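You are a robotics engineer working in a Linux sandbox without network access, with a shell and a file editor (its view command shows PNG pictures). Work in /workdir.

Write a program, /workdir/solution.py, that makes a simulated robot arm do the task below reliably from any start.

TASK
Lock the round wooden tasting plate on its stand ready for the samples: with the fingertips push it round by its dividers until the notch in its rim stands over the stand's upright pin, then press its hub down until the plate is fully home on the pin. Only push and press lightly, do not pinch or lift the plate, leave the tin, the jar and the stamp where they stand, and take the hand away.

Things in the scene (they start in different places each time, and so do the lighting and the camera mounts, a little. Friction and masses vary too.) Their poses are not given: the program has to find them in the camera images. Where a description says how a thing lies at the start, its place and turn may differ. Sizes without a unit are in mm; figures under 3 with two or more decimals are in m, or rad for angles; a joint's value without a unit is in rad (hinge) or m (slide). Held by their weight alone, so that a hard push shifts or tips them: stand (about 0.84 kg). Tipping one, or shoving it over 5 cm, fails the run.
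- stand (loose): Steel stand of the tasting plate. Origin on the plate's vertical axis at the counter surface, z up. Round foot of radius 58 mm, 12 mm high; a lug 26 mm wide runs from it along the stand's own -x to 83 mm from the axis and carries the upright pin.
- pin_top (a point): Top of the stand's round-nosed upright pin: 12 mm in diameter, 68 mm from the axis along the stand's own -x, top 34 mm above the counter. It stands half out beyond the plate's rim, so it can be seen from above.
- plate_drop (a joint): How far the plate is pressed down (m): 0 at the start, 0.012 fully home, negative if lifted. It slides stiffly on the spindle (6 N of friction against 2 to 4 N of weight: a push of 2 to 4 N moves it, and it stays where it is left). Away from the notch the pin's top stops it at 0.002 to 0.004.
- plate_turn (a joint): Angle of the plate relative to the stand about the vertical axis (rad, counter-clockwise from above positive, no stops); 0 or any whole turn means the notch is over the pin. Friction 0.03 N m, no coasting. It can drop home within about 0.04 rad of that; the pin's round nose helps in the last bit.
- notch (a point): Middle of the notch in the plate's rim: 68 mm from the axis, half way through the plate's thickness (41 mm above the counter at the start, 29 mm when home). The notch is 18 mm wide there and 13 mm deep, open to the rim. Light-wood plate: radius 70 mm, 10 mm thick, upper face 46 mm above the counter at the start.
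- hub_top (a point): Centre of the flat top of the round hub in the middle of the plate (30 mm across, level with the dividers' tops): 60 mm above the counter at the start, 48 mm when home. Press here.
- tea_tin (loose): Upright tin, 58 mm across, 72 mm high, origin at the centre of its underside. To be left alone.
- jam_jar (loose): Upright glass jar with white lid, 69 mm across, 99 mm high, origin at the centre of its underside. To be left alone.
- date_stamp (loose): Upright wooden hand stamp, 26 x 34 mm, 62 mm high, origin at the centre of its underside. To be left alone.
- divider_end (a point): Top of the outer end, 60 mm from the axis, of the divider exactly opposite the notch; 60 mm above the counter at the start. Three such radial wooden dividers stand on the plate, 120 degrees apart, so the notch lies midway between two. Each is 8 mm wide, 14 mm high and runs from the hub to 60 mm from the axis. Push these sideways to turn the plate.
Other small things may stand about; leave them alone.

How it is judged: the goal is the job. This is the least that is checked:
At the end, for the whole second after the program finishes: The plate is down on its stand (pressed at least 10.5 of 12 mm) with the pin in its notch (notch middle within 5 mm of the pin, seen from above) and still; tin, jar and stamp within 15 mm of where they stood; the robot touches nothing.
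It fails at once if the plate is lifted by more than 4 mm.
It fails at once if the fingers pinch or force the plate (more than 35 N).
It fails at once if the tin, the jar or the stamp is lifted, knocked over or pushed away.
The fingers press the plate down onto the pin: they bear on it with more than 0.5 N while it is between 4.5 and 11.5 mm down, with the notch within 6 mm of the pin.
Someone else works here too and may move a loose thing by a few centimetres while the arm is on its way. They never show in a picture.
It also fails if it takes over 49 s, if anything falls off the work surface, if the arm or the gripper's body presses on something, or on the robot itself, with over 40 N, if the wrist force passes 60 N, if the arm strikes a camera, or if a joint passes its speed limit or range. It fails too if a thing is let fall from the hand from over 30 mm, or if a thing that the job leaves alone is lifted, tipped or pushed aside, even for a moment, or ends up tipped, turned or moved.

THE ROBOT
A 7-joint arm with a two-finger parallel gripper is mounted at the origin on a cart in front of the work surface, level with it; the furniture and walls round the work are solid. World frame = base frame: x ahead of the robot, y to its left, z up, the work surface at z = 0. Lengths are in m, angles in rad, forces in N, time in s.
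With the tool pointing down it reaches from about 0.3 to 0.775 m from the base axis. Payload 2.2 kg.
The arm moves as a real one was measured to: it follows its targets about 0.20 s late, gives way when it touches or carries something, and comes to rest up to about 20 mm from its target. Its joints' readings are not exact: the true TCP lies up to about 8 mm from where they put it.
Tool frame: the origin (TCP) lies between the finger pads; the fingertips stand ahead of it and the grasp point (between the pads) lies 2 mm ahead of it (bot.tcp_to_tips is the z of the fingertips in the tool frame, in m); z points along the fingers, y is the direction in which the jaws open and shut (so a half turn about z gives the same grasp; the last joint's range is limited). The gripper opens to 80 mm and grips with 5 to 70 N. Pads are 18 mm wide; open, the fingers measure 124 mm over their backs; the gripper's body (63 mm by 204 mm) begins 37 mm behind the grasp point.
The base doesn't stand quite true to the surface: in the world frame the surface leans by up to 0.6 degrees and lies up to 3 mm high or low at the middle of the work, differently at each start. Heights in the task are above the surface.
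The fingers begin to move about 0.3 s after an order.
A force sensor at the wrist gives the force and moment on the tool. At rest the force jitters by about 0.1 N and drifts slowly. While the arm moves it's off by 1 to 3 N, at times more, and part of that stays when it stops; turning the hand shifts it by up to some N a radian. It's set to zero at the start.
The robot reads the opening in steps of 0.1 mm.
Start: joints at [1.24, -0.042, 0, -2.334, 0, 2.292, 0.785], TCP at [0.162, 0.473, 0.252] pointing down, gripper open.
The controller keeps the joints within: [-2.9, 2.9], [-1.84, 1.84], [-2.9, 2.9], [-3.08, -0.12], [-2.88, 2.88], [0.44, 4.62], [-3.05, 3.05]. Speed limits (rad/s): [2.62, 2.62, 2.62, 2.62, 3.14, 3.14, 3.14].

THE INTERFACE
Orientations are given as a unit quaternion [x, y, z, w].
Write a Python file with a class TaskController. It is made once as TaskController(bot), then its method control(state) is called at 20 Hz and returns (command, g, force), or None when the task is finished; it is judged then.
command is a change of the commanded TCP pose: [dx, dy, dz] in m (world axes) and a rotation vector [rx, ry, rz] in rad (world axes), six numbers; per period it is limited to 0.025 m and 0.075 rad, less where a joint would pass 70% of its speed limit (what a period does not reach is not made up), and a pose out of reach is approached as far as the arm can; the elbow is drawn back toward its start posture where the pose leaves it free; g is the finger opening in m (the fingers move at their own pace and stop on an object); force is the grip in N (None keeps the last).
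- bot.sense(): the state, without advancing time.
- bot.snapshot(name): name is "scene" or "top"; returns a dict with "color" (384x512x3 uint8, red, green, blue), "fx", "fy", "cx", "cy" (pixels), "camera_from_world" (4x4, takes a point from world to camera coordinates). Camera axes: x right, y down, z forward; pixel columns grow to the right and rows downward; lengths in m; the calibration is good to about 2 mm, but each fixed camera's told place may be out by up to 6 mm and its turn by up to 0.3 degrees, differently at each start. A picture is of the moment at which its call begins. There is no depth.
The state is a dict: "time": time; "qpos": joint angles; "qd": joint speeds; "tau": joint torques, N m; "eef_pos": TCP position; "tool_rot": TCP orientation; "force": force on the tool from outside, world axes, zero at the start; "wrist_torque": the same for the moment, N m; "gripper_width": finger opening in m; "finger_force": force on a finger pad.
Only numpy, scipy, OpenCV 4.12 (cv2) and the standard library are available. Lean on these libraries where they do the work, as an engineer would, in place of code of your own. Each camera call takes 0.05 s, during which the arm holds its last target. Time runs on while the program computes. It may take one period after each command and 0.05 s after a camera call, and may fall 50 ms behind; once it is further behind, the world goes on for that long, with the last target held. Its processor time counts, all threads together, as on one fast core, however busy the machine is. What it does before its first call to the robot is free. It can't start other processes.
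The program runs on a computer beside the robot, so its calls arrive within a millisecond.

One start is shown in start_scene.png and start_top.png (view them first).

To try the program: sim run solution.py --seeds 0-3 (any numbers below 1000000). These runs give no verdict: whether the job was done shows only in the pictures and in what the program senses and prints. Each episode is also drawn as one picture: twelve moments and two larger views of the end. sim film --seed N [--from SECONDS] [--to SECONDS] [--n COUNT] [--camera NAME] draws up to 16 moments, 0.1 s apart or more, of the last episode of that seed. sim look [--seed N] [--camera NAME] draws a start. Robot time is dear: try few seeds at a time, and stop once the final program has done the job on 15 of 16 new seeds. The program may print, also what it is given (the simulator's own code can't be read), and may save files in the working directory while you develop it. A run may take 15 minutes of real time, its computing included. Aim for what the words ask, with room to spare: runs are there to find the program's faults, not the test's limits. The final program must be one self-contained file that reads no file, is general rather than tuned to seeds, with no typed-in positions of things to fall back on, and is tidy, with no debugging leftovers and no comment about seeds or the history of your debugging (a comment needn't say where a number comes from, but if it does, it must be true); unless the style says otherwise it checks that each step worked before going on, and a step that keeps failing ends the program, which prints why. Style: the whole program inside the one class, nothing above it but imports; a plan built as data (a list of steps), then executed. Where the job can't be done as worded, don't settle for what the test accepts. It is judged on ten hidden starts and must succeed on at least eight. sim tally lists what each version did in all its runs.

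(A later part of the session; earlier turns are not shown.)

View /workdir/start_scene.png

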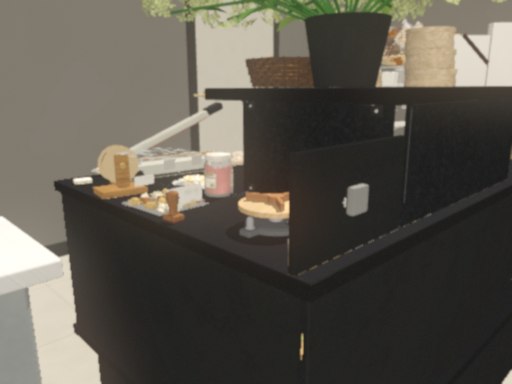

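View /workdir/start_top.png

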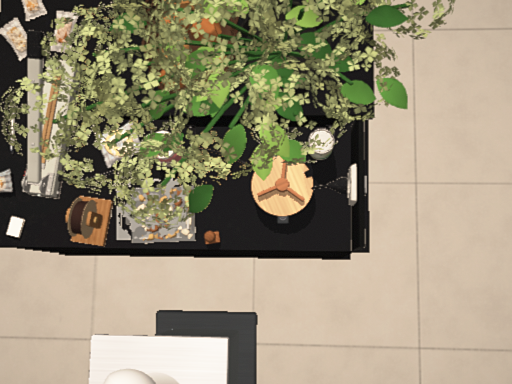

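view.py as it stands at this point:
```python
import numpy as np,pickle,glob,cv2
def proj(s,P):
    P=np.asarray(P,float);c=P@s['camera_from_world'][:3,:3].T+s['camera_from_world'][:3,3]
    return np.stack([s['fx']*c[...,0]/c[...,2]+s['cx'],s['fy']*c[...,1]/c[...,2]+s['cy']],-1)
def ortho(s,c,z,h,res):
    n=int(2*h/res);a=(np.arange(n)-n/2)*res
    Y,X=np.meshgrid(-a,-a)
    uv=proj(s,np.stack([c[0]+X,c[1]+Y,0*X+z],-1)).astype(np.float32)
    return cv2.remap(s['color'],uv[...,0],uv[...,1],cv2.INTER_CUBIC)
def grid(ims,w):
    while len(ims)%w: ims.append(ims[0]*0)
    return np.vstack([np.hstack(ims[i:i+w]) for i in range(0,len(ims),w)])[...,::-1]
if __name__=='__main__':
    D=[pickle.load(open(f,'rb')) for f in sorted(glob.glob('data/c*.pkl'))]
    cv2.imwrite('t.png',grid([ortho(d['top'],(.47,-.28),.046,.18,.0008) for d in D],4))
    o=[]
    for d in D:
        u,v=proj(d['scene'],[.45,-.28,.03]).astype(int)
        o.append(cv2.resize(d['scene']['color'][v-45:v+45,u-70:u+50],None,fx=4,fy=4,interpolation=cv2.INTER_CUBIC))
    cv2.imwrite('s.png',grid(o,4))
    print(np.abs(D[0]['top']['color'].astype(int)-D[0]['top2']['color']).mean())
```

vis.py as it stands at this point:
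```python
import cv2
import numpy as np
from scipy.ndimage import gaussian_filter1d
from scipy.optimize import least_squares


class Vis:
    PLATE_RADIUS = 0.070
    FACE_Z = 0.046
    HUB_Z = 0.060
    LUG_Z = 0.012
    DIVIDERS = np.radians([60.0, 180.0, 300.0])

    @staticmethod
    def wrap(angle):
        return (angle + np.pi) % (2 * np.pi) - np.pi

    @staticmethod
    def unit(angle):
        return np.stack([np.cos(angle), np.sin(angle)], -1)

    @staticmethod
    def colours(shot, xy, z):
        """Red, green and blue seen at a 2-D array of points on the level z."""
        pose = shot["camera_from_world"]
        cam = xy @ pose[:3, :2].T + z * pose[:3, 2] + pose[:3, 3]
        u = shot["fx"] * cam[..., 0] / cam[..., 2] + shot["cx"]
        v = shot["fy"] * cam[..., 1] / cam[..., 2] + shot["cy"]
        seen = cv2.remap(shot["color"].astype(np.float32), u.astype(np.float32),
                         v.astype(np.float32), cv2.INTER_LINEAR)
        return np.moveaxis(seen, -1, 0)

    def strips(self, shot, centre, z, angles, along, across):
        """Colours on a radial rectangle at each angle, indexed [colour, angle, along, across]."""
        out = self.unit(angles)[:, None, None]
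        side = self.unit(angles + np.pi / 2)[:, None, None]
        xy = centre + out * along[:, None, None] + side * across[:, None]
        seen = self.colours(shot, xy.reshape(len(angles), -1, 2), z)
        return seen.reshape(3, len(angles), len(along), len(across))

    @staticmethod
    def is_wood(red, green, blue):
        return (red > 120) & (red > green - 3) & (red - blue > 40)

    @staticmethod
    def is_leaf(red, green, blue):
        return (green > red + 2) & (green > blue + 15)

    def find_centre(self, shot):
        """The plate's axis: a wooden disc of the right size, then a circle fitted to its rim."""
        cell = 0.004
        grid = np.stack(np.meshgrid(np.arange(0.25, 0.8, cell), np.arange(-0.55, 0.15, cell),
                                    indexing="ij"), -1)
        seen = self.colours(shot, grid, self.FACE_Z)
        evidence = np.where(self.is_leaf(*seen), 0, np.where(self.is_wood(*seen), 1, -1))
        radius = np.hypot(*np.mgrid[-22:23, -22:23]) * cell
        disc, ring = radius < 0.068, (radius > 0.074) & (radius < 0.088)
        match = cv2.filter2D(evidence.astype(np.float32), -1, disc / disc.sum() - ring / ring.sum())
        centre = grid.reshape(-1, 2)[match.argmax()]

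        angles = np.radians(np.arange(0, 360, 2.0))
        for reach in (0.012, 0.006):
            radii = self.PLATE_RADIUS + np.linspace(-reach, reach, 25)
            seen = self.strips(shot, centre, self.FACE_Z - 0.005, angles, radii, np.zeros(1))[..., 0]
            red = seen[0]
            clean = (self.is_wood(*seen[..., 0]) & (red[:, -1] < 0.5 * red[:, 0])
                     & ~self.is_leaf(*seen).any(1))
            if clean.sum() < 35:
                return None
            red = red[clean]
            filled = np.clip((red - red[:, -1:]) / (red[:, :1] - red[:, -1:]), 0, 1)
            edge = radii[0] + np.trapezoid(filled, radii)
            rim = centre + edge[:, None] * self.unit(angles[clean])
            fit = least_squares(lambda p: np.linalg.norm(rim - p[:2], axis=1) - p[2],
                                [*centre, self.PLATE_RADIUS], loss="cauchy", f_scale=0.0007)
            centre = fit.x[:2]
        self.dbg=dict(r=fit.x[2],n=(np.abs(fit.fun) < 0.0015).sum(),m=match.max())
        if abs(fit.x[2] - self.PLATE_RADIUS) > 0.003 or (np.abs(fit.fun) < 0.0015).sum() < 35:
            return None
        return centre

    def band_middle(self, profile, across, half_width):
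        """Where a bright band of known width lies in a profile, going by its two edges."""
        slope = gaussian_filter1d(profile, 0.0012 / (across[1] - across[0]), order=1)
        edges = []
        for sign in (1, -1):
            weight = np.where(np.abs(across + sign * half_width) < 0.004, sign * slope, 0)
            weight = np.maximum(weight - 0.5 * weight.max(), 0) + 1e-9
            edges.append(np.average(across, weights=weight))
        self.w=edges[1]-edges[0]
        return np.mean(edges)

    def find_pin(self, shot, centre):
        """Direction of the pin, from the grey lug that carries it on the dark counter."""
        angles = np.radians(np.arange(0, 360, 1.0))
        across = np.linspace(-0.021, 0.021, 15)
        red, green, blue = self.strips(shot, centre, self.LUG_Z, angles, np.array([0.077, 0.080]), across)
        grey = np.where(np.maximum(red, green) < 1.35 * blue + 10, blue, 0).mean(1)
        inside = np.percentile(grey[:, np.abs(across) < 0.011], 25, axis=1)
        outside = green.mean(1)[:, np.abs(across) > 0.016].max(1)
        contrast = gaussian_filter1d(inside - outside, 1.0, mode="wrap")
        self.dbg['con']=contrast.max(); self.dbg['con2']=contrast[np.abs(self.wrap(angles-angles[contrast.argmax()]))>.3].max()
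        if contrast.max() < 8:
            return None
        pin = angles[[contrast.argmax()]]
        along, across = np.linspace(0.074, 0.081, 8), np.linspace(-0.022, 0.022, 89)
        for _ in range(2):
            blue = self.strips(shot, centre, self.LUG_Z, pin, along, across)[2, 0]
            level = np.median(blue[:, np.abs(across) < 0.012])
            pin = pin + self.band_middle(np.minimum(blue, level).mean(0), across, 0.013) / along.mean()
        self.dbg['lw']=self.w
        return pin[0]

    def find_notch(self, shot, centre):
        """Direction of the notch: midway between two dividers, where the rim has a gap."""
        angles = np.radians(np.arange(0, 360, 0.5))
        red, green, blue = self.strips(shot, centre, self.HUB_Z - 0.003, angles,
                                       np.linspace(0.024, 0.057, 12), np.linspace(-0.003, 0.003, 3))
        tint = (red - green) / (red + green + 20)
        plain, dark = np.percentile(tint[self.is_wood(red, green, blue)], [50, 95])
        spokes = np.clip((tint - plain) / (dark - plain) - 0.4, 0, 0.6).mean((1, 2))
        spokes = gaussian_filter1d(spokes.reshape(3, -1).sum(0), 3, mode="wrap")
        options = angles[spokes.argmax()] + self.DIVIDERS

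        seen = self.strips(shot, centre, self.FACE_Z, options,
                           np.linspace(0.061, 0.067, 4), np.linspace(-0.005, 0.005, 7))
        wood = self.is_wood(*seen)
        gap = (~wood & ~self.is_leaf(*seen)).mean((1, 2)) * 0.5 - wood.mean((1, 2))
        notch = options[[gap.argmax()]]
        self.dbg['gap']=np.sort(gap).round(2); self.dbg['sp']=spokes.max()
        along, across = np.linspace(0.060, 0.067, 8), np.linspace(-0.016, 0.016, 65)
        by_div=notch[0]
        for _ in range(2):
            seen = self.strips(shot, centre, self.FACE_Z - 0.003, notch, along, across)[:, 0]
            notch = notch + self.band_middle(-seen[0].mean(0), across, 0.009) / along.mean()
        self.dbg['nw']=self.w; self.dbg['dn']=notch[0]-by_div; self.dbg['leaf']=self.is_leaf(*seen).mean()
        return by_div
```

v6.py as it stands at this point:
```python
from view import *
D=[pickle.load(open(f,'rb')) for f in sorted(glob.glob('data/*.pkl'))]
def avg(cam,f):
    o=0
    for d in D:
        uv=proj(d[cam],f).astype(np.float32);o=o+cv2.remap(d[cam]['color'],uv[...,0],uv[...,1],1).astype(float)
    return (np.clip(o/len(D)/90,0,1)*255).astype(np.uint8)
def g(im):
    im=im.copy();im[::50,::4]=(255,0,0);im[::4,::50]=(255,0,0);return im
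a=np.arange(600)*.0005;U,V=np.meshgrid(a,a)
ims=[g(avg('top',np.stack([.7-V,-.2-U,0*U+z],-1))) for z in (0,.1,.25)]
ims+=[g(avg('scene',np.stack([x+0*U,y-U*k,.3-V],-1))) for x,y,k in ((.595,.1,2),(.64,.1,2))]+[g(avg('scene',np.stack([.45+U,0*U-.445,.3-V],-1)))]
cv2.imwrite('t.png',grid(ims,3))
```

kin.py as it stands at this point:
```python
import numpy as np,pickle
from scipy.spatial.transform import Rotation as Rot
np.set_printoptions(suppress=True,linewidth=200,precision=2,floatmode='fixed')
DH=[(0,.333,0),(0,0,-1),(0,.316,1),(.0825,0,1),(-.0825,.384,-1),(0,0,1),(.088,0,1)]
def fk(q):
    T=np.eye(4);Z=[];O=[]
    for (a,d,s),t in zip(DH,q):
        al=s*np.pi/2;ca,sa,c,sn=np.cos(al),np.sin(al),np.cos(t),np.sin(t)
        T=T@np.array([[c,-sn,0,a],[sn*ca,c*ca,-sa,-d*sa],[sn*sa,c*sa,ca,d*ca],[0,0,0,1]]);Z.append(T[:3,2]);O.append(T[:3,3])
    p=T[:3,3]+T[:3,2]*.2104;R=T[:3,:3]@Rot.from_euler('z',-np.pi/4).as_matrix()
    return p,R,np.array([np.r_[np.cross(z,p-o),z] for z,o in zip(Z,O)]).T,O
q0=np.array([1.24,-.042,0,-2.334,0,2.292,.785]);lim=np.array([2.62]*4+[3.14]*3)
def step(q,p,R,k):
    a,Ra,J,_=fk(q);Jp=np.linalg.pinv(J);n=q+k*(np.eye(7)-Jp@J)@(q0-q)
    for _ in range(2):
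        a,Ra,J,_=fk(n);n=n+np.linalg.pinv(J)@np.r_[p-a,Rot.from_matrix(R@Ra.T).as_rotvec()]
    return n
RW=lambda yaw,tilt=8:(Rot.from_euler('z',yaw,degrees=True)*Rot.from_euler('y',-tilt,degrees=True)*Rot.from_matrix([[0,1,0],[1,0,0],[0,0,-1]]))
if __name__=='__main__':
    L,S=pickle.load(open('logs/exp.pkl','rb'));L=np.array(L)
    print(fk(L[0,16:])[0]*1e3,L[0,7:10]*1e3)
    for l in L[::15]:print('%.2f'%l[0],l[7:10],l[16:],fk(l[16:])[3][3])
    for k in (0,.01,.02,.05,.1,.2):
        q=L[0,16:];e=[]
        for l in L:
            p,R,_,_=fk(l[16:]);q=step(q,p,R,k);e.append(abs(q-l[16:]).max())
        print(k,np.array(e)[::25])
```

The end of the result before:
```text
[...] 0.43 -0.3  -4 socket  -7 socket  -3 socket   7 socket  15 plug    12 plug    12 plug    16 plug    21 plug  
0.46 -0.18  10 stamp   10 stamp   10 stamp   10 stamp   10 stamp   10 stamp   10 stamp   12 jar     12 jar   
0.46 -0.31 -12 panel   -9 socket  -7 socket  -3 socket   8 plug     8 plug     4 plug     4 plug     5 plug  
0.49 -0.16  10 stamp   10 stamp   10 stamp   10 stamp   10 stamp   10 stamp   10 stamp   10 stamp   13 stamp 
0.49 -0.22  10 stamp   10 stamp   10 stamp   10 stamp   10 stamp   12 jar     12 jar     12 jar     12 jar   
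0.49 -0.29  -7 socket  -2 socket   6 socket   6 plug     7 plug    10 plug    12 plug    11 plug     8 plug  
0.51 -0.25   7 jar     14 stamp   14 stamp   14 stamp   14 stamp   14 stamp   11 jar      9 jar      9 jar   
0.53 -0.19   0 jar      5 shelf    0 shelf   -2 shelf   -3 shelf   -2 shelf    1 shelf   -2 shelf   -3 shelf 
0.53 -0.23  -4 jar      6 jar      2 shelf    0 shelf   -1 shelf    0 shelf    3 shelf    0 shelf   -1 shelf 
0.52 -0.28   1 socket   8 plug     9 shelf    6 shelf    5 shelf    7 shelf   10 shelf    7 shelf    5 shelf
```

```bash
cd /workdir; cat > k2.py <<'E'
from kin import *
def go(q,f,T,R1,k):
    R0=Rot.from_matrix(fk(q)[1]);n=int(T/.05);m=0;lo=q.copy()
    for i in range(1,n+1):
        u=i/n;u=u*u*(3-2*u);R=(Rot.from_rotvec(u*(R1*R0.inv()).as_rotvec())*R0).as_matrix()
        w=step(q,np.array(f(u)),R,k);m=max(m,(abs(w-q)/.05/lim).max());q=w;lo=np.minimum(lo,q)
    return q,round(m,2),lo[3].round(2)
def line(q,p,T,R,k):
    a=fk(q)[0];return go(q,lambda u:a+u*(np.array(p)-a),T,R,k)
pol=lambda p:np.array([np.hypot(*p[:2]),np.arctan2(p[1],p[0]),p[2]])
for k in (.005,.02):
 for c in [(.42,-.22),(.45,-.31),(.5,-.16),(.53,-.22)]:
  for py in (-.3,):
   for r0 in (.34,):
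    park=np.array([min(c[0]-.205,.26),py,.11]);A,B=pol(fk(q0)[0]),pol(park);R=RW(-10,11)
    def f(u):
        t=A[1]+(B[1]-A[1])*u;r=np.interp(u,[0,.55,.7,1],[A[0],r0,r0,B[0]]);return [r*np.cos(t),r*np.sin(t),A[2]+(B[2]-A[2])*u**4]
    q,m,l=go(q0,f,3.2,R,k);print(k,c,'park',m,l,q)
    q,m,l=line(q,[*c,.095],2.2,R,k);print('    out',m,q)
    q,m,l=line(q,park,1.3,R,k);print('    back',m,l,q)
    q,m,l=line(q,[c[0],c[1]+.04,.09],1.3,R,k);print('    out',m,q)
E
python3 k2.py
```

```text
0.005 (0.42, -0.22) park 0.36 -2.91 [ 0.40 -0.43 -1.67 -2.83 -0.97  2.83 -0.97]
    out 0.32 [ 1.46 -0.51 -2.12 -2.50 -1.07  2.77 -0.36]
    back 0.51 -2.82 [ 0.40 -0.47 -1.68 -2.82 -1.03  2.80 -0.93]
    out 0.58 [ 1.52 -0.48 -2.13 -2.55 -1.14  2.80 -0.22]
0.005 (0.45, -0.31) park 0.41 -2.92 [ 0.58 -0.38 -1.74 -2.79 -0.88  2.86 -0.96]
    out 0.26 [ 1.47 -0.67 -2.17 -2.27 -1.01  2.65 -0.56]
    back 0.42 -2.77 [ 0.56 -0.45 -1.74 -2.77 -0.99  2.81 -0.88]
    out 0.44 [ 1.48 -0.66 -2.15 -2.33 -1.09  2.66 -0.43]
0.005 (0.5, -0.16) park 0.45 -2.92 [ 0.67 -0.36 -1.78 -2.77 -0.83  2.88 -0.95]
    out 0.34 [ 1.79 -0.57 -2.21 -2.35 -1.05  2.70 -0.20]
    back 0.54 -2.75 [ 0.65 -0.43 -1.78 -2.75 -0.97  2.82 -0.86]
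    out 0.59 [ 1.82 -0.59 -2.18 -2.37 -1.14  2.68 -0.05]
0.005 (0.53, -0.22) park 0.45 -2.92 [ 0.67 -0.36 -1.78 -2.77 -0.83  2.88 -0.95]
    out 0.33 [ 1.77 -0.69 -2.23 -2.18 -1.02  2.61 -0.34]
    back 0.53 -2.75 [ 0.65 -0.44 -1.78 -2.75 -0.98  2.82 -0.85]
    out 0.56 [ 1.79 -0.70 -2.19 -2.22 -1.11  2.60 -0.21]
0.02 (0.42, -0.22) park 0.36 -2.91 [ 0.40 -0.42 -1.67 -2.83 -0.95  2.84 -0.99]
    out 0.31 [ 1.39 -0.58 -2.05 -2.49 -1.17  2.71 -0.30]
    back 0.45 -2.8 [ 0.39 -0.54 -1.68 -2.80 -1.13  2.74 -0.87]
    out 0.52 [ 1.42 -0.58 -2.03 -2.53 -1.26  2.70 -0.15]
0.02 (0.45, -0.31) park 0.42 -2.92 [ 0.58 -0.38 -1.74 -2.79 -0.87  2.87 -0.96]
    out 0.25 [ 1.39 -0.76 -2.09 -2.26 -1.13  2.56 -0.50]
    back 0.38 -2.75 [ 0.53 -0.57 -1.74 -2.75 -1.15  2.71 -0.77]
    out 0.4 [ 1.39 -0.77 -2.05 -2.32 -1.22  2.56 -0.37]
0.02 (0.5, -0.16) park 0.46 -2.92 [ 0.67 -0.36 -1.78 -2.77 -0.83  2.88 -0.96]
    out 0.31 [ 1.67 -0.69 -2.09 -2.33 -1.19  2.59 -0.12]
    back 0.48 -2.72 [ 0.60 -0.58 -1.76 -2.72 -1.15  2.70 -0.74]
    out 0.52 [ 1.69 -0.73 -2.04 -2.35 -1.29  2.55  0.02]
0.02 (0.53, -0.22) park 0.46 -2.92 [ 0.67 -0.36 -1.78 -2.77 -0.83  2.88 -0.96]
    out 0.3 [ 1.67 -0.80 -2.11 -2.17 -1.16  2.51 -0.27]
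    back 0.48 -2.72 [ 0.60 -0.59 -1.76 -2.72 -1.17  2.69 -0.73]
    out 0.51 [ 1.68 -0.83 -2.07 -2.20 -1.25  2.48 -0.14]
```

```bash
cd /workdir; cat > solution.py <<'E'
from collections import deque

import cv2
import numpy as np
from scipy.ndimage import gaussian_filter1d
from scipy.optimize import least_squares
from scipy.spatial.transform import Rotation


class TaskController:
    """Turns the tasting plate's notch over the pin with shut fingers, then presses it home.

    The top camera gives the plate's axis and the directions of notch and pin whenever the hand
    is drawn back. A very light touch on the hub gives the height. Comparing each push with the
    turn it caused teaches where the fingertips really are, so the next push is more exact.
    """

    PERIOD = 0.05
    LAST_START = 43.0           # no step is begun later than this

    PLATE_RADIUS = 0.070
    FACE_Z = 0.046
    HUB_Z = 0.060
    LUG_Z = 0.012
    HOME_DROP = 0.012
    DIVIDERS = np.radians([60.0, 180.0, 300.0])     # from the notch
    DIVIDER_HALF_WIDTH = 0.004

    PUSH_RADIUS = 0.047
    PUSH_DEPTH = 0.009          # fingertips below the dividers' tops while pushing
    RUN_UP = np.radians(44)     # the fingers come down this far behind a divider
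    HOVER = 0.018               # fingertips above the dividers between pushes
    ALIGNED = 0.02              # notch to pin, rad
    TOUCH_FORCE = 0.8           # well below what slides the plate down onto the pin
    PRESS_FORCE = 9.0

    def __init__(self, bot):
        self.bot = bot
        self.state = bot.sense()

        # Wanted pose, the correction that makes the arm reach it, and the pose last commanded.
        self.position = np.array(self.state["eef_pos"])
        self.rotation = Rotation.from_quat(self.state["tool_rot"])
        self.trim = np.zeros(6)
        self.trimming = True
        self.sent = (self.position, self.rotation)
        self.recent = deque([self.sent] * 5, maxlen=5)

        self.centre = self.notch = self.pin = self.side_view = None
        self.hub_level = None   # TCP height with the fingertips on the raised hub
        self.dragged = 0.0

        # Fingertip model: x and y offset from the arm's reading, half width, half thickness.
        self.tips = np.array([0.0, 0.0, 0.009, 0.011])
        self.tips_covariance = np.diag(np.square([0.005, 0.005, 0.001, 0.0015]))

        # A step returns None, or what is wrong; the plan then goes on from its "retry" step.
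        self.plan = [
            dict(name="find", action=self.look, tries=3, retry="find"),
            dict(name="approach", action=self.approach, tries=1, retry="approach"),
            dict(name="touch", action=self.touch_hub, tries=3, retry="touch"),
            dict(name="turn", action=self.turn_plate, tries=8, retry="turn"),
            dict(name="press", action=self.press_home, tries=3, retry="turn"),
            dict(name="inspect", action=self.inspect, tries=2, retry="inspect"),
        ]
        self.running = self.execute()

    # ---------------------------------------------------------------- execution

    def control(self, state):
        self.state = state
        try:
            next(self.running)
        except StopIteration:
            return None
        return self.servo(), 0.0, 20.0

    def execute(self):
        names = [step["name"] for step in self.plan]
        failures = dict.fromkeys(names, 0)
        index = 0
        try:
            while index < len(self.plan):
                step = self.plan[index]
                if self.state["time"] > self.LAST_START and step["name"] != "inspect":
                    raise RuntimeError(f"no time left for '{step['name']}'")
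                fault = yield from step["action"]()
                if fault is None:
                    index += 1
                    continue
                failures[step["name"]] += 1
                if failures[step["name"]] >= step["tries"]:
                    raise RuntimeError(f"'{step['name']}' keeps failing: {fault}")
                print(f"{step['name']}: {fault}")
                index = names.index(step["retry"])
            print("Done: the plate is home on the pin.")
        except RuntimeError as reason:
            print(f"Stopped: {reason}")

    # ---------------------------------------------------------------- steps

    def approach(self):
        """Swing round the base, short of the things on the counter, to the waiting place."""
        start, end = self.position, self.waiting_place()
        radii = [np.hypot(*start[:2]), 0.34, 0.34, np.hypot(*end[:2])]
        bearings = [np.arctan2(start[1], start[0]), np.arctan2(end[1], end[0])]

        def swing(u):
            xy = np.interp(u, [0, 0.55, 0.7, 1], radii) * self.unit(np.interp(u, [0, 1], bearings))
            return np.r_[xy, start[2] + (end[2] - start[2]) * u ** 4]

        yield from self.follow(swing, 3.2, self.hand_turn())
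        yield from self.wait(0.3)
        if np.linalg.norm(self.state["eef_pos"] - end) > 0.04:
            return "the hand did not reach its waiting place"
        return (yield from self.look())

    def touch_hub(self):
        """Find the hub's height without sliding the plate down, which would jam it on the pin."""
        nominal = self.HUB_Z + self.bot.tcp_to_tips + 0.002
        yield from self.hover_over_hub(nominal + 0.020, 2.0)
        if self.stand_has_moved():
            return (yield from self.look_again()) or "the stand was moved"
        yield from self.move_by([0, 0, -0.008], 0.5)
        forces = deque([self.state["force"][2]] * 4, maxlen=12)
        while self.hub_level is None and self.position[2] > nominal - 0.013:
            self.position = self.position - [0, 0, 0.006 * self.PERIOD]
            yield
            forces.append(self.state["force"][2])
            if forces[-1] - np.median(list(forces)[:-3]) > self.TOUCH_FORCE:
                self.hub_level = self.state["eef_pos"][2]
        self.position = np.r_[self.position[:2], (self.hub_level or nominal) + self.HOVER]
        yield from self.wait(0.35)
        if self.hub_level is None:
            return (yield from self.look_again()) or "the fingers did not meet the hub"

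    def turn_plate(self):
        """Push once, look, and learn from the outcome."""
        if self.is_aligned():
            return None
        sense, divider, goal = self.choose_push()
        start = divider - sense * self.RUN_UP
        yield from self.move_to(self.on_circle(start, self.HOVER), self.hand_turn())
        yield from self.settle()
        if self.stand_has_moved():
            return (yield from self.look_again()) or "the stand was moved"

        track = []
        for _ in self.push(sense, start, goal):
            if self.state["eef_pos"][2] < self.hub_level - 0.002:
                track.append(self.state["eef_pos"][:2])
            yield

        centre, notch = self.centre, self.notch
        fault = yield from self.look_again()
        if fault:
            return fault
        shift = np.linalg.norm(self.centre - centre)
        turned = self.wrap(self.notch - notch - (goal - divider)) + goal - divider
        if shift > 0.003:
            self.dragged += shift
            if self.dragged > 0.04:
                raise RuntimeError("the stand slides along instead of the plate turning")
        elif track:
            self.learn(sense, divider + turned, np.array(track), abs(turned) > 0.015)
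        if not self.is_aligned():
            return f"the notch is still {np.degrees(self.misalignment()):.1f} degrees from the pin"

    def press_home(self):
        yield from self.hover_over_hub(self.hub_level + self.HOVER)
        if self.stand_has_moved():
            return (yield from self.look_again()) or "the stand was moved"
        yield from self.move_by([0, 0, 0.005 - self.HOVER], 0.5)
        yield from self.wait(0.2)
        self.trimming = False
        unloaded = self.state["force"][2]
        while (self.state["force"][2] - unloaded < self.PRESS_FORCE
               and self.position[2] > self.hub_level - 0.04):
            self.position = self.position - [0, 0, 0.016 * self.PERIOD]
            yield
        yield from self.wait(0.3)
        drop = self.hub_level - self.state["eef_pos"][2]
        force = self.state["force"][2] - unloaded
        yield from self.move_to(np.r_[self.position[:2], self.hub_level + self.HOVER], duration=0.7)
        self.trimming = True
        yield from self.wait(0.15)
        if abs(drop - self.HOME_DROP) > 0.003 or force < 0.5 * self.PRESS_FORCE:
            yield from self.look_again()
            return f"the hub went down {drop * 1000:.1f} mm under {force:.1f} N"

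    def inspect(self):
        """Take the hand away and see that the pin is in the notch."""
        fault = yield from self.look_again()
        if fault is None and abs(self.misalignment()) > 0.07:
            return "the notch is not on the pin"
        return fault

    # ---------------------------------------------------------------- pushing

    def misalignment(self):
        return self.wrap(self.pin - self.notch)

    def is_aligned(self):
        """Late in the run, anything the plate can drop home from will do."""
        return abs(self.misalignment()) < np.interp(self.state["time"], [28, 36], [self.ALIGNED, 0.04])

    def choose_push(self):
        """Sense of the turn, and present and wanted direction of the divider to push.

        The fingers keep to an arc on the robot's side of the plate, away from the shelf, the
        back wall and the things behind; the arc is shorter when the plate stands far back.
        """
        error = self.misalignment()
        sense = np.sign(error)
        half_arc = np.radians(np.interp(self.centre[0], [0.49, 0.53], [100, 82]))
        options = []
        for divider in (self.notch + self.DIVIDERS) % (2 * np.pi):
            along = sense * (divider - np.pi)
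            room = half_arc + np.radians(20) - along
            if along - self.RUN_UP < -half_arc or room <= 0:
                continue
            turn = min(abs(error), room)
            row = self.contact_row(sense, divider + sense * turn)
            doubt = np.sqrt(row @ self.tips_covariance @ row)
            off_middle = abs(along + turn - np.radians(20))
            options.append((-turn, doubt + 0.0003 * off_middle, divider, doubt))
        turn, _, divider, doubt = min(options)
        # Stop short by the doubt about the fingertips, so as not to have to push back.
        short = min(max(doubt - 0.001, 0) / self.PUSH_RADIUS, abs(error) / 2)
        return sense, divider, divider + sense * min(-turn, abs(error) - short)

    def contact_row(self, sense, divider):
        """Dotted with the fingertip model: how far the fingers reach past the TCP toward a divider."""
        normal = sense * self.unit(divider + np.pi / 2)
        return np.r_[normal, np.abs(normal @ self.hand_turn().as_matrix()[:2, :2])]

    def gap(self, sense, divider, xy):
        """Distance from the fingers, with the TCP at xy, to a divider in the given direction."""
        row = self.contact_row(sense, divider)
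        return (self.centre - xy) @ row[:2] - row @ self.tips - self.DIVIDER_HALF_WIDTH

    def learn(self, sense, divider, track, has_turned):
        """Kalman update: at their furthest the fingers touched the divider where it now stands."""
        row = self.contact_row(sense, divider)
        gap = self.gap(sense, divider, track).min()
        if abs(gap) > 0.02 or (gap > 0 and not has_turned):
            return
        spread = self.tips_covariance @ row
        gain = spread / (row @ spread + 0.0004 ** 2)
        self.tips = self.tips + gain * gap
        self.tips_covariance += np.diag(np.square([0.0005, 0.0005, 0, 0])) - np.outer(gain, spread)

    def on_circle(self, angle, height):
        xy = self.centre - self.tips[:2] + self.PUSH_RADIUS * self.unit(angle)
        return np.r_[xy, self.hub_level + height]

    def push(self, sense, angle, goal):
        """Come down behind the divider, bring it round to the goal, back off and rise."""
        unloaded = self.state["force"]

        def blocked():
            return np.linalg.norm(self.state["force"] - unloaded) > 5.0

        yield from self.move_to(self.on_circle(angle, -self.PUSH_DEPTH), duration=0.8, stop=blocked)
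        yield from self.wait(0.2)
        reach = self.contact_row(sense, goal)[2:] @ self.tips[2:] + self.DIVIDER_HALF_WIDTH
        end = goal - sense * np.arcsin(reach / self.PUSH_RADIUS)
        speed, last_gap = 0.0, None
        while not blocked():
            left = sense * (end - angle) * self.PUSH_RADIUS
            gap = self.gap(sense, goal, self.state["eef_pos"][:2])
            # The arm runs on for about two periods after it is told to turn back.
            if left < -0.01 or (left < 0.01 and gap < 2 * (last_gap - gap)):
                break
            last_gap = gap
            speed = min(speed + 0.01, np.clip(2.5 * (left - 0.002), 0.007, 0.055))
            angle += sense * speed * self.PERIOD / self.PUSH_RADIUS
            self.position = self.on_circle(angle, -self.PUSH_DEPTH)
            yield
        self.position = self.on_circle(angle - sense * 0.22, -self.PUSH_DEPTH)
        yield from self.wait(0.2)
        yield from self.move_to(self.on_circle(angle - sense * 0.28, self.HOVER), duration=0.4)
        yield from self.wait(0.15)

    # ---------------------------------------------------------------- motion

    def servo(self):
        """The pose change to command. In slow motion the arm's standing error is trimmed away."""
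        self.recent.append((self.position, self.rotation))
        due, due_rotation = self.recent[0]
        if self.trimming and np.linalg.norm(self.position - due) < 0.013:
            twist = due_rotation * Rotation.from_quat(self.state["tool_rot"]).inv()
            self.trim += np.r_[0.1 * (due - self.state["eef_pos"]), 0.03 * twist.as_rotvec()]
        step = self.position + self.trim[:3] - self.sent[0]
        step *= 0.02 / max(np.linalg.norm(step), 0.02)
        rotation = Rotation.from_rotvec(self.trim[3:]) * self.rotation
        turn = (rotation * self.sent[1].inv()).as_rotvec()
        self.sent = (self.sent[0] + step, rotation)
        return np.r_[step, turn]

    @staticmethod
    def hand_turn(yaw=-10.0, lean=11.0):
        """Fingers down, the hand's length pointing ahead, the wrist leaning away from the shelf."""
        return Rotation.from_euler("ZYZX", "") if False else (
            Rotation.from_euler("ZY", [yaw, -lean], degrees=True)
            * Rotation.from_matrix([[0, 1, 0], [1, 0, 0], [0, 0, -1]]))

    def waiting_place(self):
        """In front of the plate, where the arm hides none of it from the top camera."""
        return np.array([min(self.centre[0] - 0.205, 0.27), -0.30, 0.11])

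    def hover_over_hub(self, height, duration=None):
        far = np.interp(self.centre[0], [0.485, 0.54], [0, 1])
        # The leaning fingers touch with their near edge, so the TCP goes a little past the axis.
        xy = self.centre - self.tips[:2] + [0.004, 0]
        rotation = self.hand_turn(-10 + 15 * far, 11 + 10 * far)
        yield from self.move_to(np.r_[xy, height], rotation, duration)
        yield from self.settle()

    def follow(self, path, duration, rotation=None, stop=None):
        first = self.rotation
        turn = np.zeros(3) if rotation is None else (rotation * first.inv()).as_rotvec()
        for u in np.linspace(0, 1, round(duration / self.PERIOD) + 1)[1:]:
            if stop and stop():
                return
            u = u * u * (3 - 2 * u)
            self.position = path(u)
            self.rotation = Rotation.from_rotvec(u * turn) * first
            yield

    def move_to(self, target, rotation=None, duration=None, stop=None):
        start = self.position
        duration = duration or 0.5 + 4.0 * np.linalg.norm(target - start)
        yield from self.follow(lambda u: start + u * (target - start), duration, rotation, stop)

    def move_by(self, change, duration):
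        yield from self.move_to(self.position + change, duration=duration)

    def wait(self, duration):
        for _ in range(round(duration / self.PERIOD)):
            yield

    def settle(self):
        yield from self.wait(0.25)
        for _ in range(30):
            if np.linalg.norm(self.state["eef_pos"] - self.position) < 0.004:
                return
            yield

    # ---------------------------------------------------------------- vision

    def look_again(self):
        if np.linalg.norm(self.position - self.waiting_place()) > 0.01:
            yield from self.move_to(self.waiting_place(), self.hand_turn())
        yield from self.wait(0.2)
        return (yield from self.look())

    def look(self):
        """Measure the plate's axis, notch and pin, and keep a side view to notice changes by."""
        for _ in range(3):
            shot = self.bot.snapshot("top")
            centre = self.find_centre(shot)
            pin = None if centre is None else self.find_pin(shot, centre)
            if pin is not None:
                self.centre, self.pin, self.notch = centre, pin, self.find_notch(shot, centre)
                yield
                self.side_view = self.side_patch()
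                yield
                return None
            yield from self.wait(0.2)
        return "the plate cannot be seen" if centre is None else "the pin cannot be seen"

    def side_patch(self):
        """How wood-coloured the scene camera's picture is round the near left of the plate."""
        shot = self.bot.snapshot("scene")
        u, v = self.project(shot, self.centre, self.FACE_Z)
        patch = cv2.getRectSubPix(shot["color"], (96, 56), (round(u) - 22, round(v) + 8))
        _, green, blue = np.moveaxis(patch.astype(np.float32), -1, 0)
        return np.clip((green - blue) / (green + blue + 60), 0.05, 0.10)

    def stand_has_moved(self):
        match = cv2.matchTemplate(self.side_patch(), self.side_view[16:-16, 24:-24], cv2.TM_CCOEFF_NORMED)
        _, best, _, (u, v) = cv2.minMaxLoc(match)
        return best < 0.5 or max(abs(u - 24), abs(v - 16)) > 1

    @staticmethod
    def wrap(angle):
        return (angle + np.pi) % (2 * np.pi) - np.pi

    @staticmethod
    def unit(angle):
        return np.stack([np.cos(angle), np.sin(angle)], -1)

    @staticmethod
    def project(shot, xy, z):
        pose = shot["camera_from_world"]
        seen = xy @ pose[:3, :2].T + z * pose[:3, 2] + pose[:3, 3]
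        return (shot["fx"] * seen[..., 0] / seen[..., 2] + shot["cx"],
                shot["fy"] * seen[..., 1] / seen[..., 2] + shot["cy"])

    def colours(self, shot, xy, z):
        """Red, green and blue seen at a 2-D array of points on the level z."""
        u, v = np.float32(self.project(shot, xy, z))
        return np.moveaxis(cv2.remap(np.float32(shot["color"]), u, v, cv2.INTER_LINEAR), -1, 0)

    def strips(self, shot, centre, z, angles, along, across):
        """Colours on a radial rectangle at each angle, indexed [colour, angle, along, across]."""
        out = self.unit(angles)[:, None, None]
        side = self.unit(angles + np.pi / 2)[:, None, None]
        xy = centre + out * along[:, None, None] + side * across[:, None]
        seen = self.colours(shot, xy.reshape(len(angles), -1, 2), z)
        return seen.reshape(3, len(angles), len(along), len(across))

    @staticmethod
    def is_wood(red, green, blue):
        return (red > 110) & (red > green - 3) & (red - blue > 40)

    @staticmethod
    def is_leaf(red, green, blue):
        return (green > red + 2) & (green > 1.2 * blue + 6)

    @staticmethod
    def band_edges(profile, across, half_width):
        """The two edges of a bright band that lies near the middle of a profile."""
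        slope = gaussian_filter1d(profile, 0.0012 / (across[1] - across[0]), order=1)
        edges = []
        for sign in (1, -1):
            weight = np.where(np.abs(across + sign * half_width) < 0.004, sign * slope, 0)
            edges.append(np.average(across, weights=np.maximum(weight - 0.5 * weight.max(), 1e-9)))
        return np.array(edges)

    def find_centre(self, shot):
        """The plate's axis: a wooden disc of the right size, then a circle fitted to its rim."""
        cell = 0.004
        grid = np.moveaxis(np.mgrid[0.25:0.8:cell, -0.55:0.15:cell], 0, -1)
        seen = self.colours(shot, grid, self.FACE_Z)
        evidence = np.where(self.is_leaf(*seen), 0, np.where(self.is_wood(*seen), 1, -1))
        radius = np.hypot(*np.mgrid[-22:23, -22:23]) * cell
        disc, ring = radius < 0.068, (radius > 0.074) & (radius < 0.088)
        match = cv2.filter2D(np.float32(evidence), -1, disc / disc.sum() - ring / ring.sum())
        centre = grid.reshape(-1, 2)[match.argmax()]

        angles = np.radians(np.arange(0, 360, 2.0))
        for reach in (0.012, 0.006):
            radii = self.PLATE_RADIUS + np.linspace(-reach, reach, 25)
            seen = self.strips(shot, centre, self.FACE_Z - 0.005, angles, radii, np.zeros(1))[..., 0]
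            red = seen[0]
            clean = (self.is_wood(*seen[..., 0]) & (red[:, -1] < 0.5 * red[:, 0])
                     & ~self.is_leaf(*seen).any(1))
            if clean.sum() < 35:
                return None
            red = red[clean]
            filled = np.clip((red - red[:, -1:]) / (red[:, :1] - red[:, -1:]), 0, 1)
            edge = radii[0] + filled.sum(1) * (radii[1] - radii[0]) - (radii[1] - radii[0]) / 2
            rim = centre + edge[:, None] * self.unit(angles[clean])
            fit = least_squares(lambda p: np.linalg.norm(rim - p[:2], axis=1) - p[2],
                                [*centre, self.PLATE_RADIUS], loss="cauchy", f_scale=0.0007)
            centre = fit.x[:2]
        if abs(fit.x[2] - self.PLATE_RADIUS) > 0.003 or (np.abs(fit.fun) < 0.0015).sum() < 35:
            return None
        return centre

    def find_pin(self, shot, centre):
        """Direction of the pin, from the grey lug that carries it over the dark counter."""
        angles = np.radians(np.arange(0, 360, 1.0))
        across = np.linspace(-0.021, 0.021, 15)
        seen = self.strips(shot, centre, self.LUG_Z, angles, np.array([0.077, 0.080]), across)
        red, green, blue = seen
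        grey = np.where(np.maximum(red, green) < 1.25 * blue + 15, blue, 0)
        grey[self.is_leaf(*seen)] = 0
        inside = np.percentile(grey.mean(1)[:, np.abs(across) < 0.011], 25, axis=1)
        beside = np.where(self.is_leaf(*seen), 0.5 * inside[:, None, None], blue).mean(1)
        outside = beside[:, np.abs(across) > 0.016].max(1)
        contrast = gaussian_filter1d((inside - outside) / (inside + 30), 1.0, mode="wrap")
        if contrast.max() < 0.1:
            return None

        pin = angles[[contrast.argmax()]]
        along, across = np.linspace(0.074, 0.081, 8), np.linspace(-0.022, 0.022, 89)
        for _ in range(2):
            seen = self.strips(shot, centre, self.LUG_Z, pin, along, across)[:, 0]
            level = np.median(seen[2][:, np.abs(across) < 0.012])
            edges = self.band_edges(np.minimum(seen[2], level).mean(0), across, 0.013)
            leafy = self.is_leaf(*seen).mean(0)
            clear = [max(1 - 5 * leafy[np.abs(across - at) < 0.005].mean(), 0.01) for at in (-0.013, 0.013)]
            pin = pin + np.average(edges + [0.0125, -0.0125], weights=clear) / along.mean()
        return pin[0]

    def find_notch(self, shot, centre):
        """Direction of the notch: midway between two dividers, where the rim has a gap."""
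        angles = np.radians(np.arange(0, 360, 0.25))
        red, green, blue = self.strips(shot, centre, self.HUB_Z - 0.003, angles,
                                       np.linspace(0.024, 0.057, 12), np.linspace(-0.003, 0.003, 3))
        tint = (red - green) / (red + green + 20)
        plain, dark = np.percentile(tint[self.is_wood(red, green, blue)], [50, 95])
        spokes = np.clip((tint - plain) / (dark - plain) - 0.4, 0, 0.6).mean((1, 2))
        spokes = gaussian_filter1d(spokes.reshape(3, -1).sum(0), 6, mode="wrap")
        options = angles[spokes.argmax()] + self.DIVIDERS

        seen = self.strips(shot, centre, self.FACE_Z, options,
                           np.linspace(0.061, 0.067, 4), np.linspace(-0.005, 0.005, 7))
        wood = self.is_wood(*seen)
        openness = 0.5 * (~wood & ~self.is_leaf(*seen)).mean((1, 2)) - wood.mean((1, 2))
        notch = options[[openness.argmax()]]

        # Where the notch's own edges are in plain view, they count as much as the dividers.
        along, across = np.linspace(0.059, 0.066, 8), np.linspace(-0.016, 0.016, 65)
        seen = self.strips(shot, centre, self.FACE_Z - 0.003, notch, along, across)[:, 0]
        woodiness = seen[0] - seen[2]
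        level = np.median(woodiness[:, np.abs(across) > 0.012])
        edges = self.band_edges(-np.minimum(woodiness, level).mean(0), across, 0.0075)
        if self.is_leaf(*seen).any():
            return notch[0]
        return notch[0] + 0.5 * edges.mean() / along.mean()
E
python3 - <<'E'
s=open('solution.py').read()
s=s.replace('''Rotation.from_euler("ZYZX", "") if False else (
            Rotation.from_euler("ZY", [yaw, -lean], degrees=True)
            * Rotation''','''(Rotation.from_euler("ZY", [yaw, -lean], degrees=True)
                * Rotation''')
s=s.replace("edge = radii[0] + filled.sum(1) * (radii[1] - radii[0]) - (radii[1] - radii[0]) / 2","edge = radii[0] + trapezoid(filled, radii)").replace("from scipy.ndimage","from scipy.integrate import trapezoid\nfrom scipy.ndimage")
open('solution.py','w').write(s)
E
cat > hook.py <<'E'

import pickle, zlib
_Base=TaskController
class TaskController(_Base):
    def __init__(s,bot):
        s.log=[];s.shots=[];s.ev=[]
        class B:
            tcp_to_tips=bot.tcp_to_tips
            sense=staticmethod(bot.sense)
            def snapshot(_,n):
                r=bot.snapshot(n);s.shots.append((s.state['time'],n,r));return r
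        super().__init__(B())
    def control(s,st):
        r=super().control(st)
        s.log.append(np.r_[st['time'],s.position,s.trim[:3],st['eef_pos'],st['force'],st['gripper_width'],st['qpos']])
        if r is None:
            n='%08x'%zlib.crc32(s.shots[0][2]['color'].tobytes());print('log',n)
            pickle.dump((np.array(s.log),s.shots,s.ev),open(f'/workdir/logs/{n}.pkl','wb'))
        return r
    def look(s):
        r=yield from super().look()
        if r is None: print('  %.1f look'%s.state['time'],(s.centre*1e3).round(1),'pin %.1f notch %.1f err %.3f'%(np.degrees(s.pin),np.degrees(s.notch)%360,s.misalignment()))
        return r
    def choose_push(s):
        r=super().choose_push();s.goal=r[2];print('  push',r[0],np.degrees(r[1:]).round(1));return r
    def learn(s,se,d,tr,h):
        g=s.gap(se,d,tr).min();gg=s.gap(se,s.goal,tr).min();s.ev.append((se,d,tr,s.centre,h));super().learn(se,d,tr,h)
        print('  innov %.2f stop-short %.2f'%(g*1e3,gg*1e3),(s.tips*1e3).round(1))
    def stand_has_moved(s):
        s._p=None;r=super().stand_has_moved()
        m=cv2.matchTemplate(s._p, s.side_view[16:-16, 24:-24], cv2.TM_CCOEFF_NORMED);q=cv2.minMaxLoc(m)
        if r or q[1]<.85 or q[3]!=(24,16):print('  %.1f moved?'%s.state['time'],r,'%.2f'%q[1],q[3])
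        return r
    def side_patch(s):
        s._p=super().side_patch();return s._p
    def touch_hub(s):
        r=yield from super().touch_hub();L=np.array(s.log[-20:])
        print('  %.1f touch'%s.state['time'],s.hub_level and round(s.hub_level*1e3,1),'dip %.1f'%(((s.hub_level or 0)-L[:,9].min())*1e3),(L[-11:-2,12]-np.median(L[:10,12])).round(1));return r
    def press_home(s):
        k=len(s.log);r=yield from super().press_home();L=np.array(s.log[k:])
        print('  %.1f press drop %.1f F %.1f'%(s.state['time'],(s.hub_level-L[:,9].min())*1e3,L[:,12].max()));return r
E
cat > tv2.py <<'E'
from view import *
import solution,vis
V=solution.TaskController.__new__(solution.TaskController);O=vis.Vis();o=[]
for f in sorted(glob.glob('data/*.pkl')):
    s=pickle.load(open(f,'rb'))['top'];c=V.find_centre(s);c0=O.find_centre(s)
    o.append([*(c-c0)*1e3,V.wrap(V.find_pin(s,c)-O.find_pin(s,c0)),V.wrap(V.find_notch(s,c)-O.find_notch(s,c0))])
print(np.abs(o).max(0))
L,S=pickle.load(open('logs/exp.pkl','rb'))
class B:
    def snapshot(s,n):return S[s.i][1]
V.bot=B();V.centre=np.array([.5036,-.2526]);V.bot.i=1;V.side_view=V.side_patch()
for i in range(5):
    V.bot.i=i;print(V.stand_has_moved(),cv2.minMaxLoc(cv2.matchTemplate(V.side_patch(), V.side_view[16:-16, 24:-24], cv2.TM_CCOEFF_NORMED))[1::2])
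E
python3 tv2.py && cat solution.py hook.py > dev.py && sim run dev.py --seeds 0-1
```

```text
[0.0249921  0.01179532 0.00026397 0.00882809]
False (0.9946812391281128, (24, 16))
False (1.0, (24, 16))
False (0.9909979701042175, (24, 16))
True (0.9372124671936035, (40, 17))
True (0.9792505502700806, (40, 16))
seed 0: ran (37.8 s)
  peaks (forces smoothed over 0.04 s; joint_speed as a share of its limit): {'wrist_N': 9.98, 'joint_speed': 0.5}
  printed:
      0.2 look [ 503.7 -252.6] pin 145.8 notch 52.8 err 1.624
      3.9 look [ 503.7 -252.6] pin 145.8 notch 52.8 err 1.624
      8.3 touch 78.4 dip 0.0 [ 0.   0.1  0.2  0.1  1.2  1.4 -1.  -1.4  0.4]
      push 1.0 [232.8 293.9]
      15.5 look [ 503.9 -253.1] pin 146.1 notch 125.5 err 0.359
      innov 7.61 stop-short -0.57 [ 5.8  4.1  9.2 11.4]
    turn: the notch is still 20.6 degrees from the pin
      push 1.0 [185.5 201. ]
      22.6 look [ 503.8 -253.3] pin 146.2 notch 141.0 err 0.091
      innov -0.04 stop-short -0.05 [ 5.8  4.2  9.2 11.4]
    turn: the notch is still 5.2 degrees from the pin
      push 1.0 [201.  206.2]
      29.4 look [ 503.8 -253.3] pin 146.2 notch 146.6 err -0.006
      innov 0.28 stop-short 0.01 [ 6.   4.   9.1 11.4]
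      34.6 press drop 12.9 F 9.4
      36.5 look [ 502.2 -254. ] pin 145.1 notch 146.6 err -0.026
    Done: the plate is home on the pin.
    log 76facf1d
seed 1: ran (45.0 s)
  peaks (forces smoothed over 0.04 s; joint_speed as a share of its limit): {'wrist_N': 10.07, 'joint_speed': 0.45}
  printed:
      0.2 look [ 456.3 -290.3] pin 207.6 notch 335.1 err -2.225
      3.9 look [ 456.3 -290.3] pin 207.6 notch 335.0 err -2.223
      8.9 touch 74.9 dip 0.0 [-0.1  0.1 -0.2  0.7  1.3  1.3 -1.3 -2.1 -0. ]
      push -1.0 [155.  60.]
      16.4 look [ 456.4 -290.2] pin 207.6 notch 247.0 err -0.688
      innov -4.67 stop-short 0.03 [-3.9  1.7  9.  10.6]
    turn: the notch is still -39.4 degrees from the pin
      push -1.0 [187.  152.5]
      23.4 look [ 455.8 -289.3] pin 206.9 notch 200.9 err 0.105
      innov 8.08 stop-short 0.65 [-0.9  9.2  9.2 10.8]
    turn: the notch is still 6.0 degrees from the pin
      push 1.0 [260.9 266.9]
      30.1 look [ 455.8 -289.2] pin 207.0 notch 209.0 err -0.035
      innov 1.12 stop-short -0.15 [ 0.   9.3  8.8 10.8]
    turn: the notch is still -2.0 degrees from the pin
      push -1.0 [149. 147.]
      36.9 look [ 455.8 -289.2] pin 206.9 notch 206.4 err 0.009
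      innov 0.21 stop-short -0.13 [ 0.1  9.4  8.8 10.8]
      42.0 press drop 12.4 F 11.1
      43.7 look [ 454.9 -289.8] pin 207.4 notch 206.4 err 0.017
    Done: the plate is home on the pin.
    log d75f052b
seed 0 drawn, picture: /workdir/pics/film_39_0.png
seed 1 drawn, picture: /workdir/pics/film_39_1.png
2 run
```

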